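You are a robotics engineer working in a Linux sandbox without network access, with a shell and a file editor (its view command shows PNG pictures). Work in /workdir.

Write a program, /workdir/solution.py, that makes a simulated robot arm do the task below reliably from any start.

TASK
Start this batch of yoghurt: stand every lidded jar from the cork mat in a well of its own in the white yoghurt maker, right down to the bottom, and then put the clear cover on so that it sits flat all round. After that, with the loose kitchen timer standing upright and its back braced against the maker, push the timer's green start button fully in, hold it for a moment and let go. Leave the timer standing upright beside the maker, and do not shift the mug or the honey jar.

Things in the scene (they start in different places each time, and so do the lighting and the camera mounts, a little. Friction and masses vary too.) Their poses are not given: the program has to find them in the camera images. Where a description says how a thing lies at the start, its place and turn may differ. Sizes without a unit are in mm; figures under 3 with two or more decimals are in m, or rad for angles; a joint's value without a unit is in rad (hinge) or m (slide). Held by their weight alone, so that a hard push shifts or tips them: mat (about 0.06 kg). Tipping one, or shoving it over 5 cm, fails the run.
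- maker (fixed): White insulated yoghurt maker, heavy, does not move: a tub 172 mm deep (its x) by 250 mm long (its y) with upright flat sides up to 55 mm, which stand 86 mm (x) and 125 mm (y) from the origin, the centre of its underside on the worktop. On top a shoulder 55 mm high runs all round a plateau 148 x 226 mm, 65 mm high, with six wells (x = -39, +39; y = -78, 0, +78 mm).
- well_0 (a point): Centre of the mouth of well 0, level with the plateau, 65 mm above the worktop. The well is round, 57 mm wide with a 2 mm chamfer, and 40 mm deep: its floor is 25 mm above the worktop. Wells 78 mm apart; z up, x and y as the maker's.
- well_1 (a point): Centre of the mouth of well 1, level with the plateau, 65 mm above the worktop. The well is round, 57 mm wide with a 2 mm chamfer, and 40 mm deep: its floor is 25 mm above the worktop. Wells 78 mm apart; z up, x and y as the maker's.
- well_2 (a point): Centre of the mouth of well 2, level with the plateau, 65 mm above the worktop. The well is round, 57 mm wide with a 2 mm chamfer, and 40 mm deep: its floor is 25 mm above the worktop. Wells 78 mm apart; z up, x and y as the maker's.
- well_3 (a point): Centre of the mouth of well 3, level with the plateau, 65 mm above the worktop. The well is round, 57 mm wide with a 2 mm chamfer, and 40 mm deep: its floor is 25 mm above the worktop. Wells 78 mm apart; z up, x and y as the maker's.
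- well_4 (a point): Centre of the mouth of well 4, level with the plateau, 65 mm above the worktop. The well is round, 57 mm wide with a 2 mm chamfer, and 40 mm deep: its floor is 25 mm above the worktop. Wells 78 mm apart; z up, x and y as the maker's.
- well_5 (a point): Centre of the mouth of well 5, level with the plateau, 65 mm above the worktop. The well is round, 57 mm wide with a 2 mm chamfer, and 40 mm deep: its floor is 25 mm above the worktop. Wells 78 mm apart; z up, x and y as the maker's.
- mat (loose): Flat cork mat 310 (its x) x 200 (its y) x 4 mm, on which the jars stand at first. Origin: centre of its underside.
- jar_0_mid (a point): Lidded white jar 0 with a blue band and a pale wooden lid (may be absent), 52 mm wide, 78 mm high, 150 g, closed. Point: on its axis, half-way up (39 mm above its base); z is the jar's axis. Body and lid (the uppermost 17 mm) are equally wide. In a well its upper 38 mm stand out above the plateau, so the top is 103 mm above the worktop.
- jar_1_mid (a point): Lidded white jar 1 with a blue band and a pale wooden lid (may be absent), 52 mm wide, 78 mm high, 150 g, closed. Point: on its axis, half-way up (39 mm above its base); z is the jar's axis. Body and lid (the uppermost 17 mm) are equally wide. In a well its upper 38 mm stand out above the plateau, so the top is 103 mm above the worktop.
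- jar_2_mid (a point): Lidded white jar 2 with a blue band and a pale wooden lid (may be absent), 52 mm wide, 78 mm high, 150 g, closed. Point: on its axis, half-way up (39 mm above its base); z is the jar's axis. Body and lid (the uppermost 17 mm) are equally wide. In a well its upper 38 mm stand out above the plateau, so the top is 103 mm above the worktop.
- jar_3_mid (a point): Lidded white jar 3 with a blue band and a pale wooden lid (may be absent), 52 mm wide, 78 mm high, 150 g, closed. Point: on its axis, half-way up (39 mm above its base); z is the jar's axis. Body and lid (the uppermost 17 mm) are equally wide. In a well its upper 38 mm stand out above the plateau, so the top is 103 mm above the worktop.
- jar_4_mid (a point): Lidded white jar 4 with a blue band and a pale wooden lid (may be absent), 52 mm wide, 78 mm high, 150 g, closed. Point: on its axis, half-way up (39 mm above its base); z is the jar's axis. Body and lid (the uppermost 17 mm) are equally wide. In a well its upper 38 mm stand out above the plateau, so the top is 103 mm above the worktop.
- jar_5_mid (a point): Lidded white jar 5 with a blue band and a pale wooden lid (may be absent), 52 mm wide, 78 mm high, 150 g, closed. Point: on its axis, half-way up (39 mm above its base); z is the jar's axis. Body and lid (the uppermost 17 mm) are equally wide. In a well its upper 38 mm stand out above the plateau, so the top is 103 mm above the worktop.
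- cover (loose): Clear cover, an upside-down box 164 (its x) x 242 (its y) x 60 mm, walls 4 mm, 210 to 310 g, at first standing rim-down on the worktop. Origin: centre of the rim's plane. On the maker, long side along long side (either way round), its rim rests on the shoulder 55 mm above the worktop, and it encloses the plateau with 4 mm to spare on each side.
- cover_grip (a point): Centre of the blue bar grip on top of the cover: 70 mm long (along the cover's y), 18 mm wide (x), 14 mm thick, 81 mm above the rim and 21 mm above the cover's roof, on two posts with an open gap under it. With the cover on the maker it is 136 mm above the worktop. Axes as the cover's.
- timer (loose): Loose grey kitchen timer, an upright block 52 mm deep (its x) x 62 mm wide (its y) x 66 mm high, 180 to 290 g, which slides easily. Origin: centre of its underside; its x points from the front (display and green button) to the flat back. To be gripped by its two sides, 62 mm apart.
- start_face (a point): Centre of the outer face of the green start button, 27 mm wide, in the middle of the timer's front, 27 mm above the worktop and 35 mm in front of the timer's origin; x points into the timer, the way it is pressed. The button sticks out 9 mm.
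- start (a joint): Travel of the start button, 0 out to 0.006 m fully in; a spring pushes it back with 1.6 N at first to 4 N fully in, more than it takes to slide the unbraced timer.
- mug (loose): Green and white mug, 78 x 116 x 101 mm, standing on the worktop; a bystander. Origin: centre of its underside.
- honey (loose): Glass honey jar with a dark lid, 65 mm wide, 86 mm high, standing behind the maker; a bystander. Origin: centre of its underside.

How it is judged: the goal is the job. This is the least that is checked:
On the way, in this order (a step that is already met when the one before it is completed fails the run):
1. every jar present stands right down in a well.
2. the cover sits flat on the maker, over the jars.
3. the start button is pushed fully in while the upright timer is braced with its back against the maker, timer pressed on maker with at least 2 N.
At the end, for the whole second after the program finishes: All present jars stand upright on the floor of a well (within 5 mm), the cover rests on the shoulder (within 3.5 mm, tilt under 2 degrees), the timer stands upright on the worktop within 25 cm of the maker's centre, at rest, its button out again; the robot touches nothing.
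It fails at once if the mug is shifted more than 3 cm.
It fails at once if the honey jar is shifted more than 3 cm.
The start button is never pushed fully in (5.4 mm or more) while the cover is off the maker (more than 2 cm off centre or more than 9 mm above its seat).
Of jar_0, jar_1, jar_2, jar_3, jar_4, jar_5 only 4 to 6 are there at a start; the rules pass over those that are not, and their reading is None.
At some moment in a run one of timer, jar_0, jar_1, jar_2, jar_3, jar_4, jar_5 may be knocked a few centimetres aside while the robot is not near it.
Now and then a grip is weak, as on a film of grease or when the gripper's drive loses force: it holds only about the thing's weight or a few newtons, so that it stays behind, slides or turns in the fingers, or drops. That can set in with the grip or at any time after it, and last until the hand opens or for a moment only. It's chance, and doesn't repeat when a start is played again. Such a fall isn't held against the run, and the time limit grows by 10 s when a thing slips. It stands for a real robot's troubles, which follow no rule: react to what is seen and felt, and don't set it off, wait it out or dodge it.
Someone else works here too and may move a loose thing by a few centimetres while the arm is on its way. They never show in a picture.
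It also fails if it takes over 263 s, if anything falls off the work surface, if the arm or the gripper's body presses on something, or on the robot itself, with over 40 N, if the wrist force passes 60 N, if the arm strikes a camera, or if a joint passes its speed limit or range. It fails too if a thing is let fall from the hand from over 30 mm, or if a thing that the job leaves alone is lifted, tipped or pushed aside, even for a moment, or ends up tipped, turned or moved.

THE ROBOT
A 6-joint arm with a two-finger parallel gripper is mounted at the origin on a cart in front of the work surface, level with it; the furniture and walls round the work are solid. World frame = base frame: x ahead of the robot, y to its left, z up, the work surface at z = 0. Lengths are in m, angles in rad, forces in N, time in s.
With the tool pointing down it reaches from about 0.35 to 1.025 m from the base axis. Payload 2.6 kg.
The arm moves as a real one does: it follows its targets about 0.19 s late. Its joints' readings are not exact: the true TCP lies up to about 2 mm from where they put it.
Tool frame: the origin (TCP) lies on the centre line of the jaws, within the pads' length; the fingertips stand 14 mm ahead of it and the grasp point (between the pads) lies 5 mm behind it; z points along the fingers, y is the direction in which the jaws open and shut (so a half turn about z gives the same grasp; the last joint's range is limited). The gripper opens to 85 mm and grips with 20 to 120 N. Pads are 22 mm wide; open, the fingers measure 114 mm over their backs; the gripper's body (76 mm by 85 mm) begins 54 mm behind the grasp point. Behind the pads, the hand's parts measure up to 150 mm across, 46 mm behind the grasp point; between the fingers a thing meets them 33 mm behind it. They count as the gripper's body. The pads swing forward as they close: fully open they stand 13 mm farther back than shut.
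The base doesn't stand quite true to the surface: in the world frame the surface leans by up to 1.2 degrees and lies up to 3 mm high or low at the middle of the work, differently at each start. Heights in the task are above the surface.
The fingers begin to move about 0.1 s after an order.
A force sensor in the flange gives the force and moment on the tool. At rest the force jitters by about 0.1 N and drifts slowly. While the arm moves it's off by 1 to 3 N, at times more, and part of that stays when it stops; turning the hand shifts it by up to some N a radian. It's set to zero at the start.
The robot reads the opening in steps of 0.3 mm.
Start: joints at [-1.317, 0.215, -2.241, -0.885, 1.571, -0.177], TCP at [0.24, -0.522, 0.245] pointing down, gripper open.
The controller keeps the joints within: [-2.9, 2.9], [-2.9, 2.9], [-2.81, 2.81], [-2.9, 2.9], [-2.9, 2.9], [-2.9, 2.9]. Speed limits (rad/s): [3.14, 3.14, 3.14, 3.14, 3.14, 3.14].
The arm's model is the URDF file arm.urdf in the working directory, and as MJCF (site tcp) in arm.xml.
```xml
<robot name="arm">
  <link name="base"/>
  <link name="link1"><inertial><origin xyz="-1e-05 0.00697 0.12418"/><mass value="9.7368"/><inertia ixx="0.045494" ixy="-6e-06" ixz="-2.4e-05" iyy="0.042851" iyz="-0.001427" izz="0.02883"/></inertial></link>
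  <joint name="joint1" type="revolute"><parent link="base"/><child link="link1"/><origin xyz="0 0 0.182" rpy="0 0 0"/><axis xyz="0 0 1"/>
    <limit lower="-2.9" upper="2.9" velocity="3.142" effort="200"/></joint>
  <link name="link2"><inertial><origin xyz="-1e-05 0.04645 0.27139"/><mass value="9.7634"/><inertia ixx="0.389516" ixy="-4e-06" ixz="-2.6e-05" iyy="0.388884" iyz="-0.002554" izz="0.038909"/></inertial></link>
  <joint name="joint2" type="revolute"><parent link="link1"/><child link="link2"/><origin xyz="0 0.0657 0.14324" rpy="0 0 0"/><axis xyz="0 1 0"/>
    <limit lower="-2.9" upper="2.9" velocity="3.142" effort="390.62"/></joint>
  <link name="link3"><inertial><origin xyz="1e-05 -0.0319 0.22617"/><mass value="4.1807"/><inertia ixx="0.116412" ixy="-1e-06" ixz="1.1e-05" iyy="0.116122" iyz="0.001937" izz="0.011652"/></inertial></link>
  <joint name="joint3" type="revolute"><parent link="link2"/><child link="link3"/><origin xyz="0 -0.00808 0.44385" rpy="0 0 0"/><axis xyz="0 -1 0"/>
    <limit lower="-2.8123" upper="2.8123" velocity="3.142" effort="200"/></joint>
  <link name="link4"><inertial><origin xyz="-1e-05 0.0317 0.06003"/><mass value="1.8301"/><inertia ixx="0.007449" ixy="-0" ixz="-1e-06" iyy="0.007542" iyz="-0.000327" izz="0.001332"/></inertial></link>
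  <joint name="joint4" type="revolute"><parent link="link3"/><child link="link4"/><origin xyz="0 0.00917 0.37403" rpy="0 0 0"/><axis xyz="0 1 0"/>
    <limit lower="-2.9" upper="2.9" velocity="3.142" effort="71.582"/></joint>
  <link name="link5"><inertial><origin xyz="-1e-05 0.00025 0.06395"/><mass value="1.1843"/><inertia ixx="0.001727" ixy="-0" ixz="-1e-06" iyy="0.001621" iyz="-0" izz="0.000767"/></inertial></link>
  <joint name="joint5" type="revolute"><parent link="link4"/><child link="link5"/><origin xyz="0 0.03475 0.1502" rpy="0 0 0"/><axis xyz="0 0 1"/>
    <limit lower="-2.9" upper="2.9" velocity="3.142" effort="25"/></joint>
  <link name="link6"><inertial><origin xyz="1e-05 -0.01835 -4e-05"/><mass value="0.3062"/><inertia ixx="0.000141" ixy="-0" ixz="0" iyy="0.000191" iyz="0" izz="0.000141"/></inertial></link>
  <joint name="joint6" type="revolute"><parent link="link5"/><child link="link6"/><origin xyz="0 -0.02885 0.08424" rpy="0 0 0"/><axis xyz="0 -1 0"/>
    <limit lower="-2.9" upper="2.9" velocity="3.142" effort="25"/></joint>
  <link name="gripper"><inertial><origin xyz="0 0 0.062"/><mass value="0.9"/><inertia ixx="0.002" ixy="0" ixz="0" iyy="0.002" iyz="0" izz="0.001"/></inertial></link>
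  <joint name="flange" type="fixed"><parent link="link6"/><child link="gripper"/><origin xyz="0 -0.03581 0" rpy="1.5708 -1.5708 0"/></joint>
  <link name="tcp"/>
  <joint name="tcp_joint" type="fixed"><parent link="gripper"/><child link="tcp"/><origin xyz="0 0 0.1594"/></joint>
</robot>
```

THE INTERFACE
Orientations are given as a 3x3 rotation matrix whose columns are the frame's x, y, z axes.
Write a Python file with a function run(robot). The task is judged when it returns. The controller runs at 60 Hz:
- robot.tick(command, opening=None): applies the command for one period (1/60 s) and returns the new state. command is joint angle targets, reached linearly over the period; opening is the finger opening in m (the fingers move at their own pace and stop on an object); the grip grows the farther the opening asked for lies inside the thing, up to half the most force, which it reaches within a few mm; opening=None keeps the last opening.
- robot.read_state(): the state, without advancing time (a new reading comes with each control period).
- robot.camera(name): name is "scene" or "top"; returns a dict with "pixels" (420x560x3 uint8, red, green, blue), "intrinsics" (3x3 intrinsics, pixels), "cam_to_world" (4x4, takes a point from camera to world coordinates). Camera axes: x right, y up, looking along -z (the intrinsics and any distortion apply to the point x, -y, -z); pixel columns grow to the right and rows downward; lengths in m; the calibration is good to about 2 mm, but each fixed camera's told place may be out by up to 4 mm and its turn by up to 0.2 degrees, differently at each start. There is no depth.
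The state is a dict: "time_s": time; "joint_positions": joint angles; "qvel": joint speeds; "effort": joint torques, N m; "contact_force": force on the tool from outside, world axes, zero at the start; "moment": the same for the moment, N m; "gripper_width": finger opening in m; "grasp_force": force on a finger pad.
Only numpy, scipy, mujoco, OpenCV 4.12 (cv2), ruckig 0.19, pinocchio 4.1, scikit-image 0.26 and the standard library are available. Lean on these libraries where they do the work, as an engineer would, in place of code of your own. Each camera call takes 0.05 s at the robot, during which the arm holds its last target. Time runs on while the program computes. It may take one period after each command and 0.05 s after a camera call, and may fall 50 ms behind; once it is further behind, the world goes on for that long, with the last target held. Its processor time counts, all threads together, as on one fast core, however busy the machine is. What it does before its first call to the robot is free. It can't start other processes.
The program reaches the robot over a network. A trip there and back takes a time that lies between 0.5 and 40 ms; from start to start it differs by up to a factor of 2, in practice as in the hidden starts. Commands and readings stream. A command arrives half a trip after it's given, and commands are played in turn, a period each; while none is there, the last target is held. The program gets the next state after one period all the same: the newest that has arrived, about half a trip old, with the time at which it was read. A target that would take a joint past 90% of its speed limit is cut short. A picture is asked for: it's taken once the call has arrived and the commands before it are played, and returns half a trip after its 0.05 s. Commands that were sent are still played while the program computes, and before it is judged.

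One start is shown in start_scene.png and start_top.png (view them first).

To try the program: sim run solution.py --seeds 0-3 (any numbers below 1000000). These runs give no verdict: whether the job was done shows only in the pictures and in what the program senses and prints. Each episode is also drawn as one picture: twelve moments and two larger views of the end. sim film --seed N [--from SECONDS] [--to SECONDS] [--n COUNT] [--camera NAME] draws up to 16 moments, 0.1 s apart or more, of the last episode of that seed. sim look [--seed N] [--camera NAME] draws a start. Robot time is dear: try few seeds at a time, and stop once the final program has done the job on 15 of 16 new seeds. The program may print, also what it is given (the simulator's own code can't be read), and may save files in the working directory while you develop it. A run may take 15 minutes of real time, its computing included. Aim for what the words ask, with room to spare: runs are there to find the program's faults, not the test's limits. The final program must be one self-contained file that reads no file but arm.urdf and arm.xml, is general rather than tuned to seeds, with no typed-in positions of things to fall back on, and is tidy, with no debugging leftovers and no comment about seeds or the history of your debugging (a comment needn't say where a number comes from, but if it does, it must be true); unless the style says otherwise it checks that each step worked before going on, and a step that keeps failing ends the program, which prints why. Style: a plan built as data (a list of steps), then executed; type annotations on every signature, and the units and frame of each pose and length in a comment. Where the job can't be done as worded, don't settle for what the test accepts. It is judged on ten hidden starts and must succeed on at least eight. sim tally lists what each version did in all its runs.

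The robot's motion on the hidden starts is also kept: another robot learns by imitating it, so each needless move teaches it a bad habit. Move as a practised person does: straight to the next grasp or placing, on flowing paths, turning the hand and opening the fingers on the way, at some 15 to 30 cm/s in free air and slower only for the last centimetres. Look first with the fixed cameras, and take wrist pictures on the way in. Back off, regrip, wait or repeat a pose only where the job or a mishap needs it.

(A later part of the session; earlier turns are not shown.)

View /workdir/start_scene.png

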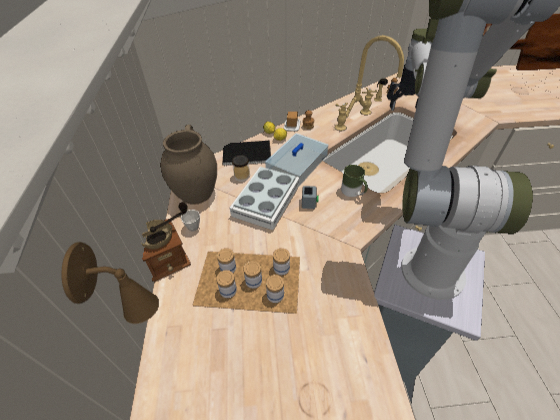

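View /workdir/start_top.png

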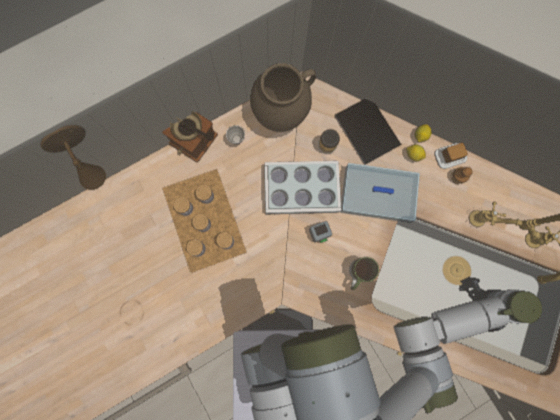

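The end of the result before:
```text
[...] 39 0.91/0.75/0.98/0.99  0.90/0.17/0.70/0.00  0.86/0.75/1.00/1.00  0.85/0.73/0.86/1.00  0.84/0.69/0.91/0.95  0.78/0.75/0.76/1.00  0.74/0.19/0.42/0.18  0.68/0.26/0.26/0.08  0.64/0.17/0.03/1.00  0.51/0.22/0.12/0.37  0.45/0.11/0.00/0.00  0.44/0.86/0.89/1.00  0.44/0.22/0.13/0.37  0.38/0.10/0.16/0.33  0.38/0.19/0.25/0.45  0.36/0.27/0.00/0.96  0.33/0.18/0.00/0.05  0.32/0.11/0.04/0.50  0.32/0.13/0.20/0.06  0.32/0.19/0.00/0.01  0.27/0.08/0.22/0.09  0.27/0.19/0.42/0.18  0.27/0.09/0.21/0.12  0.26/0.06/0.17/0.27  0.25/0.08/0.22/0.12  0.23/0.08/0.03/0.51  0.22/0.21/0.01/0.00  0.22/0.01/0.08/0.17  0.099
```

```bash
cd /workdir; cat >> dev/vis.py <<'E'
def warmth(c): return np.log((c[...,0]+8)/(c[...,2]+8))
def jar_edges(eye):
    b=np.arctan2(eye[1],eye[0]); a=b+np.linspace(-1.15,1.15,14)
    E=[arc([0,0,PAR['lidz']],.026,a,warmth,.2,UP),arc([0,0,PAR['base']],PAR['rb'],a,warmth,.2)]
    if np.hypot(eye[0],eye[1])>.45*eye[2]:
        E+=[arc([0,0,.017+s*.0045],.026,a,warmth,.11,s*UP) for s in (-1,1)]
    E.append(arc([0,0,PAR['topz']],PAR['rt'],b+np.pi+np.linspace(-1.5,1.5,14),None,30))
    for s in (-1,1):
        n=np.array([np.cos(b+s*1.545),np.sin(b+s*1.545),0])
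        E.append(line(.026*n+.008*UP,.026*n+.052*UP,n,8,warmth,.2))
    return E
PAR.update(topz=.076,rt=.025)
def jar_score(view,C):
    t=view.eye-C; t[:,2]=0; t/=np.linalg.norm(t,axis=1,keepdims=True); s=np.cross(UP,t)
    def at(r,a,z): return warmth(view.colour(C[:,None]+(r*np.cos(a))[:,None]*t[:,None]+(r*np.sin(a))[:,None]*s[:,None]+z*UP))
    a=np.array([-.8,-.4,0,.4,.8])
    lid,body,band,foot=at(.018,np.arange(8)*np.pi/4,.078),at(.026,a,.04),at(.026,a,.017),at(.026,a,.004)
    return (np.clip((lid-body.mean(1,keepdims=True))/.25,0,1).mean(1)*np.clip((np.minimum(body,foot)-band)/.08,0,1).mean(1)
        *np.clip(1.6-lid.std(1)/.1,0,1)*np.clip(1.6-body.std(1)/.1,0,1))
def find_jars(views,centre,half,z=.004):
    C=grid(centre,half,.003,z); v=views[1]
    C=C[warmth(v.colour(C+.078*UP))-warmth(v.colour(C))>.2]
    s=jar_score(v,C); out=[]
    while len(s) and s.max()>.25:
        c=C[s.argmax()]; p,q=fit(views[1:],[*c,0],jar_edges,(0,1))
        out.append((p,s.max(),q))
        s[np.linalg.norm(C-c,axis=1)<.04]=0
    return out
E
cat > dev/t1.py <<'E'
import sys,pickle,time; sys.path.insert(0,'dev')
from vis import *
for s in range(40):
    top,sc=V=views_of(pickle.load(open(f'data/s{s}.pkl','rb')))
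    t2=time.time()
    J=find_jars(V,*AREA); t3=time.time()
    T=[j for j in J if j[2]>.5];F=[j for j in J if j[2]<=.5]
    print(s,len(T),len(F),np.min([j[1:] for j in T],0).round(2),np.max([j[1:] for j in F]+[(0,0)],0).round(2),round(t3-t2,3),end=' | ' if s%2==0 else '\n')
E
OMP_NUM_THREADS=1 python dev/t1.py
```

```text
0 6 6 [0.99 0.8 ] [0.81 0.3 ] 0.088 | 1 5 5 [0.8  0.69] [0.34 0.32] 0.081
2 6 5 [1.   0.77] [0.52 0.36] 0.088 | 3 4 3 [1.  0.8] [0.73 0.31] 0.068
4 6 3 [0.47 0.65] [0.94 0.36] 0.061 | 5 4 3 [0.41 0.63] [0.59 0.32] 0.06
6 6 6 [0.6  0.69] [0.97 0.31] 0.07 | 7 5 3 [0.83 0.74] [1.   0.42] 0.06
8 4 4 [0.95 0.73] [0.71 0.41] 0.062 | 9 4 3 [1.   0.68] [0.58 0.27] 0.065
10 5 5 [0.99 0.72] [0.79 0.33] 0.068 | 11 4 5 [1.   0.76] [0.48 0.36] 0.082
12 5 4 [1.  0.7] [0.75 0.4 ] 0.077 | 13 4 7 [1.   0.85] [0.43 0.32] 0.088
14 4 5 [0.89 0.69] [0.78 0.42] 0.071 | 15 4 1 [1.   0.79] [0.55 0.3 ] 0.061
16 4 4 [1.   0.81] [0.39 0.37] 0.064 | 17 5 7 [1.   0.75] [0.56 0.31] 0.084
18 4 4 [0.6  0.69] [1.   0.34] 0.066 | 19 6 6 [1.   0.83] [0.5  0.34] 0.091
20 4 6 [1.   0.78] [0.66 0.36] 0.076 | 21 5 7 [0.8  0.79] [0.69 0.37] 0.089
22 5 5 [0.61 0.67] [0.4  0.36] 0.072 | 23 6 5 [0.8  0.71] [1.   0.33] 0.084
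24 4 2 [0.75 0.81] [0.28 0.32] 0.061 | 25 4 7 [1.   0.82] [1.  0.4] 0.093
26 6 3 [0.4  0.59] [0.89 0.35] 0.068 | 27 5 8 [1.   0.73] [0.74 0.35] 0.08
28 6 4 [0.62 0.63] [1.   0.42] 0.07 | 29 4 5 [1.   0.71] [0.71 0.38] 0.073
30 4 4 [0.89 0.78] [0.68 0.3 ] 0.066 | 31 5 5 [0.44 0.62] [1.   0.48] 0.066
32 5 2 [1.   0.74] [0.48 0.29] 0.057 | 33 5 2 [0.63 0.67] [1.   0.31] 0.061
34 5 4 [0.79 0.69] [1.   0.42] 0.067 | 35 4 6 [0.8  0.72] [0.62 0.44] 0.077
36 5 4 [1.   0.82] [0.61 0.36] 0.068 | 37 6 4 [0.62 0.65] [0.65 0.39] 0.064
38 5 2 [0.6  0.78] [0.44 0.27] 0.059 | 39 6 3 [0.89 0.62] [1.   0.31] 0.068
```

```bash
cd /workdir; cat > dev/t3.py <<'E'
import sys,pickle,time; sys.path.insert(0,'dev')
from vis import *
ims=[]
for s in (31,26,5,34):
    top,sc=V=views_of(pickle.load(open(f'data/s{s}.pkl','rb')))
    k=4; im=cv2.resize(sc.rgb[...,::-1].astype(np.uint8),None,fx=k,fy=k,interpolation=cv2.INTER_CUBIC)
    for p,a,q in find_jars(V,*AREA):
        for e in jar_edges(sc.eye-p[:3]):
            for u in (sc.project(e.points+p[:3])+.5)*k: cv2.circle(im,(int(u[0]),int(u[1])),0,(0,0,255),-1)
        cv2.putText(im,'%.2f %.2f'%(a,q),(int(u[0]),int(u[1])),0,.5,(255,0,0),1)
    ims.append(im[160*k:350*k,130*k:360*k])
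cv2.imwrite('dev/z.png',np.vstack([np.hstack(ims[:2]),np.hstack(ims[2:])]))
E
python dev/t3.py
```

View /workdir/dev/z.png

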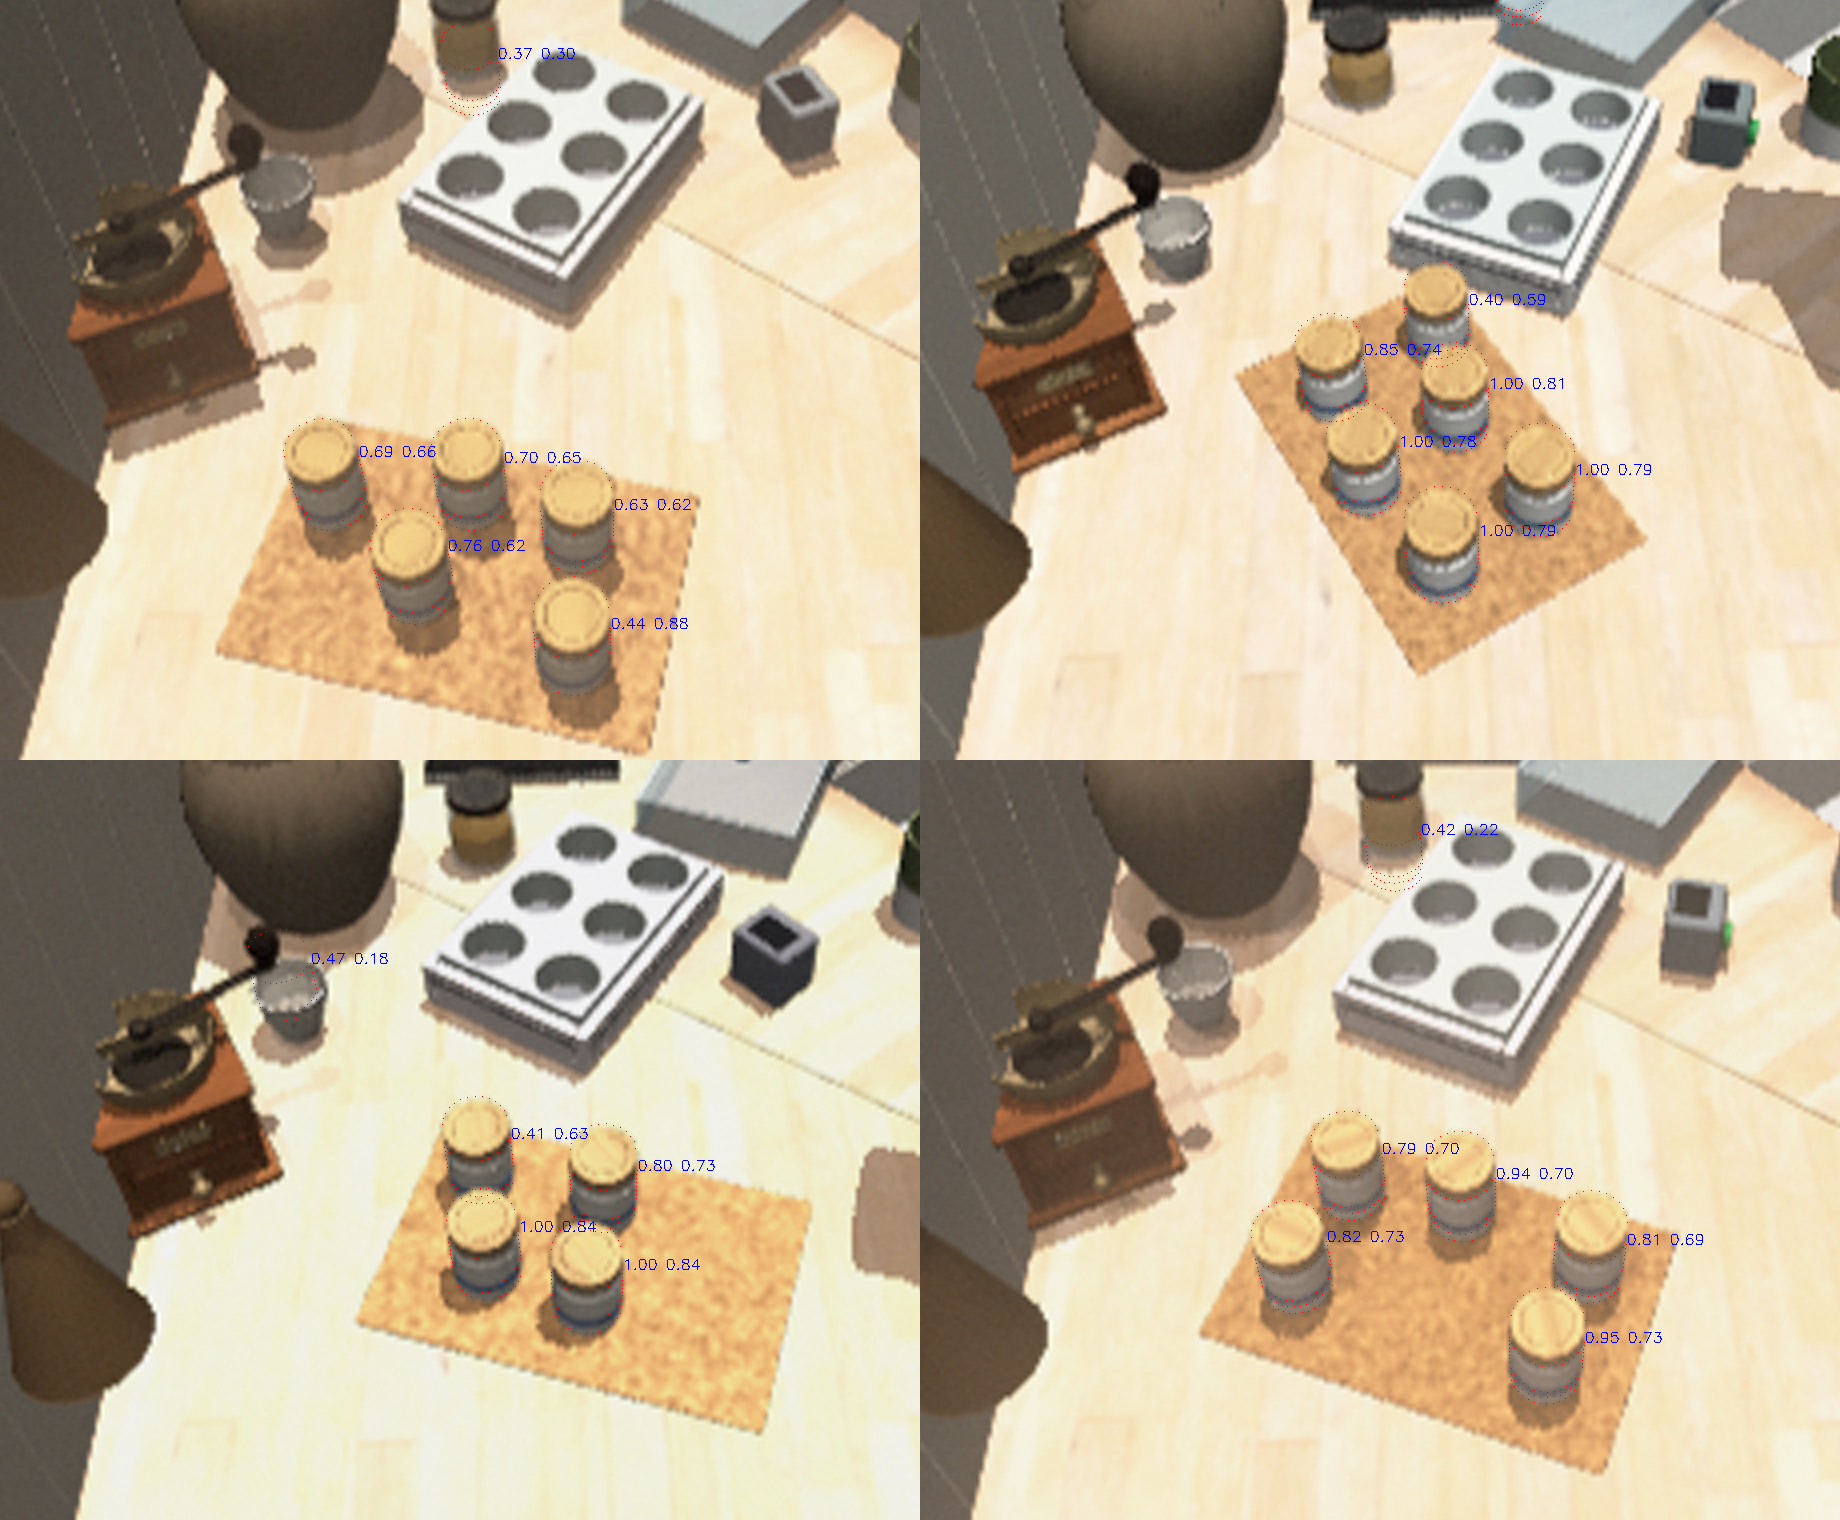

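```bash
cd /workdir; cat >> dev/vis.py <<'E'
def pose_matrix(shift,turn):
    T=np.eye(4); T[:3,:3]=Rotation.from_rotvec(turn).as_matrix(); T[:3,3]=shift; return T
MID=np.array([.58,.03,0])
def corrected(views,x):
    S=pose_matrix(np.zeros(3),[x[13],x[14],0]); S[:3,3]=MID+x[12]*UP-S[:3,:3]@MID
    return S,[np.linalg.inv(S)@v.T@pose_matrix(x[6*i:6*i+3],x[6*i+3:6*i+6]) for i,v in enumerate(views)]
class Cam(View):
    def __init__(s,K,T): s.K=K; s.T=T; s.eye=T[:3,3]; s.M=K@np.diag([1,-1,-1.])@T[:3,:3].T
def bundle(views,pts,sig):
    uv=[v.project(p) for v,p in zip(views,pts)]; z=pts[0][:,2:]
    prior=np.array(([.002]*3+[.0017]*3)*2+[.002,.01,.01])
    def res(x):
        a,b=[Cam(v.K,T).at_height(u,z) for v,T,u in zip(views,corrected(views,x*prior)[1],uv)]
        return np.concatenate([((a-b)[:,:2]/sig[:,None]).ravel(),x])
    r=least_squares(res,np.zeros(15),method='lm',max_nfev=60)
    return r.x*prior,r.fun[:-15].reshape(-1,2)*sig[:,None],r.x
def cover_all(eye): return cover_edges(eye)+bar_edges(eye)
E
cat > dev/t4.py <<'E'
import sys,pickle,time; sys.path.insert(0,'dev')
from vis import *
np.set_printoptions(precision=2,suppress=True,linewidth=200)
RJ=[];RO=[];X=[];Y=[];Q=[];raw=[]
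for s in range(40):
    top,sc=V=views_of(pickle.load(open(f'data/s{s}.pkl','rb')))
    m,_=find_maker(top); c,_=find_cover(top); t,_=find_timer(top)
    c=fit([top],c,bar_edges,(0,1,3))[0]
    obj=[(m,maker_edges,.065,(0,1,3)),(c,bar_edges,.081,(0,1,3)),(c,cover_edges,.03,(0,1,3)),(t,timer_edges,.066,(0,1,3))]+[(j[0],jar_edges,.035,(0,1)) for j in find_jars(V,*AREA) if j[2]>.5]
    F=[[fit([v],o[0],o[1],o[3],(4,3,2,1.5,1.5)) for o in obj] for v in V]
    pts=[np.array([f[0][:3]+o[2]*UP for f,o in zip(ff,obj)]) for ff in F]
    sig=np.array([.0006,.001,.002,.005]+[.001]*(len(obj)-4))
    x,r,xn=bundle(V,pts,sig); RJ.append(r[4:]); RO.append(r[:4]); X.append(xn)
    Y.append([np.degrees(F[0][i][0][3]-F[1][i][0][3]) for i in range(4)]+[np.degrees(F[k][1][0][3]-F[k][2][0][3]) for k in (0,1)]); Q.append([[f[1] for f in ff[:4]]+[min(f[1] for f in ff[4:])] for ff in F])
    raw.append((pts[0]-pts[1])[:5,:2])
    if s<12: print(s,(r*1e3).ravel().round(1),x[12]*1e3,np.degrees(x[13:]))
print('jar',np.vstack(RJ).mean(0)*1e3,np.vstack(RJ).std(0)*1e3)
print('obj',np.median(RO,0).ravel()*1e3,np.std(RO,0).ravel()*1e3)
print('raw',np.median(raw,0).ravel()*1e3,np.std(raw,0).ravel()*1e3)
print('x',np.mean(X,0),np.std(X,0)); print('yaw',np.median(Y,0),np.std(Y,0)); print(np.min(Q,0),np.median(Q,0))
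E
OMP_NUM_THREADS=1 python dev/t4.py
```

```text
0 [-0.1 -0.2  0.9 -1.9 -2.9  6.5 -0.2  2.8  0.6 -0.5 -0.2  0.9 -0.1 -0.4 -0.1  0.7  0.1 -0.3  0.1  0.5] -0.4057713243790793 [1.33 0.33]
1 [ 0.2 -1.3 -0.1 -0.2 -0.8  3.7 -0.9  3.   0.4  0.6 -0.6  0.5  0.1  0.2  0.2  0.  -0.6  1.8] -0.4092660070097374 [1.15 1.  ]
2 [ 1.  -0.8  0.5 -1.7 -8.6  6.6  0.2  1.4  0.2 -0.1  0.5 -0.5  0.3  0.4 -0.3 -0.4 -0.3  0.7 -1.3  2.2] -1.7755286762336955 [1.56 0.35]
3 [ 0.5  0.4  0.7 -0.9 -9.  -0.1  1.9 -4.1  0.3 -0.3 -0.   0.  -0.  -0.  -0.4  0.1] -0.48950782380825103 [ 0.68 -0.49]
4 [-0.9 -0.7  0.6 -1.2 -0.4  6.4 -1.2  0.8  0.9 -0.5  0.7 -0.1  0.4  0.2 -0.4  0.1  0.4  0.4 -0.4  1.7] 0.4999373054537805 [0.57 0.84]
5 [ 0.1 -0.4  0.6 -1.1 -9.3  1.9  0.3  0.5  1.1 -0.1 -0.2 -1.3  0.3  1.3  0.1  1.9] -0.010943427369786905 [1.63 0.34]
6 [-0.4 -0.9  0.5 -0.7  1.9  5.5 -0.5  1.2 -0.2  0.3 -0.2  0.1  0.1 -0.5  0.7 -0.3  0.1  0.9 -0.6  1.5] -0.01879057660601818 [0.99 0.41]
7 [ 0.6 -0.8  1.1 -1.4 -6.9  6.6  0.   2.3  0.2 -0.5 -1.   0.2  0.3  1.3 -0.1  0.2 -0.5  0.7] -1.2062826321672537 [ 1.34 -0.05]
8 [ 0.1 -0.3 -0.5 -2.  -0.7  8.3  1.1  1.4 -0.2 -0.  -0.2  0.   0.3  0.2  0.3  0.6] -0.34538140261234473 [0.4 0.5]
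9 [-0.4 -0.4  0.4 -1.  -0.8  4.9  0.7 -0.1 -0.2  0.   0.1  0.8  0.2  0.1  1.  -0. ] -0.9065292375525882 [0.53 0.7 ]
10 [ 0.  -1.2  0.9 -2.9 -2.  17.   4.5  3.9 -0.3  0.6 -0.3  0.9 -0.4 -0.  -0.2  0.3  0.6  0. ] -0.7331062261210837 [0.88 0.73]
11 [-0.7 -0.9 -0.8 -0.2  8.1  4.2  0.   0.   0.3  0.5  0.3 -0.4 -0.1  0.9  0.1  0.4] -0.38012315338170627 [0.45 0.26]
jar [-0.   0.3] [0.44 0.7 ]
obj [ 0.01 -0.59  0.23 -0.77 -1.5   4.59  0.1   1.29] [0.52 0.73 1.11 1.34 7.49 5.96 2.34 2.78]
raw [ 0.51 -0.79  1.59 -4.79  0.19 -0.51  1.62  1.88 -0.09  5.48] [4.49 4.77 4.89 7.85 9.1  9.23 4.63 5.75 3.9  4.61]
x [ 0.21  0.   -0.35  0.03 -0.5   0.23 -0.04  0.14  0.48  0.12 -0.02 -0.19 -0.1   1.29  0.48] [0.37 0.43 0.27 0.51 0.58 0.68 0.44 0.55 0.39 0.54 0.62 0.52 0.39 1.08 0.77]
yaw [ 0.01  0.35 -0.68  0.13 -0.02 -1.14] [0.2  2.39 1.86 8.17 0.95 3.2 ]
[[0.79 0.03 0.36 0.04 0.43]
 [0.82 0.12 0.34 0.47 0.6 ]] [[0.99 0.44 0.66 1.   0.62]
 [0.99 0.77 0.64 1.   0.72]]
```

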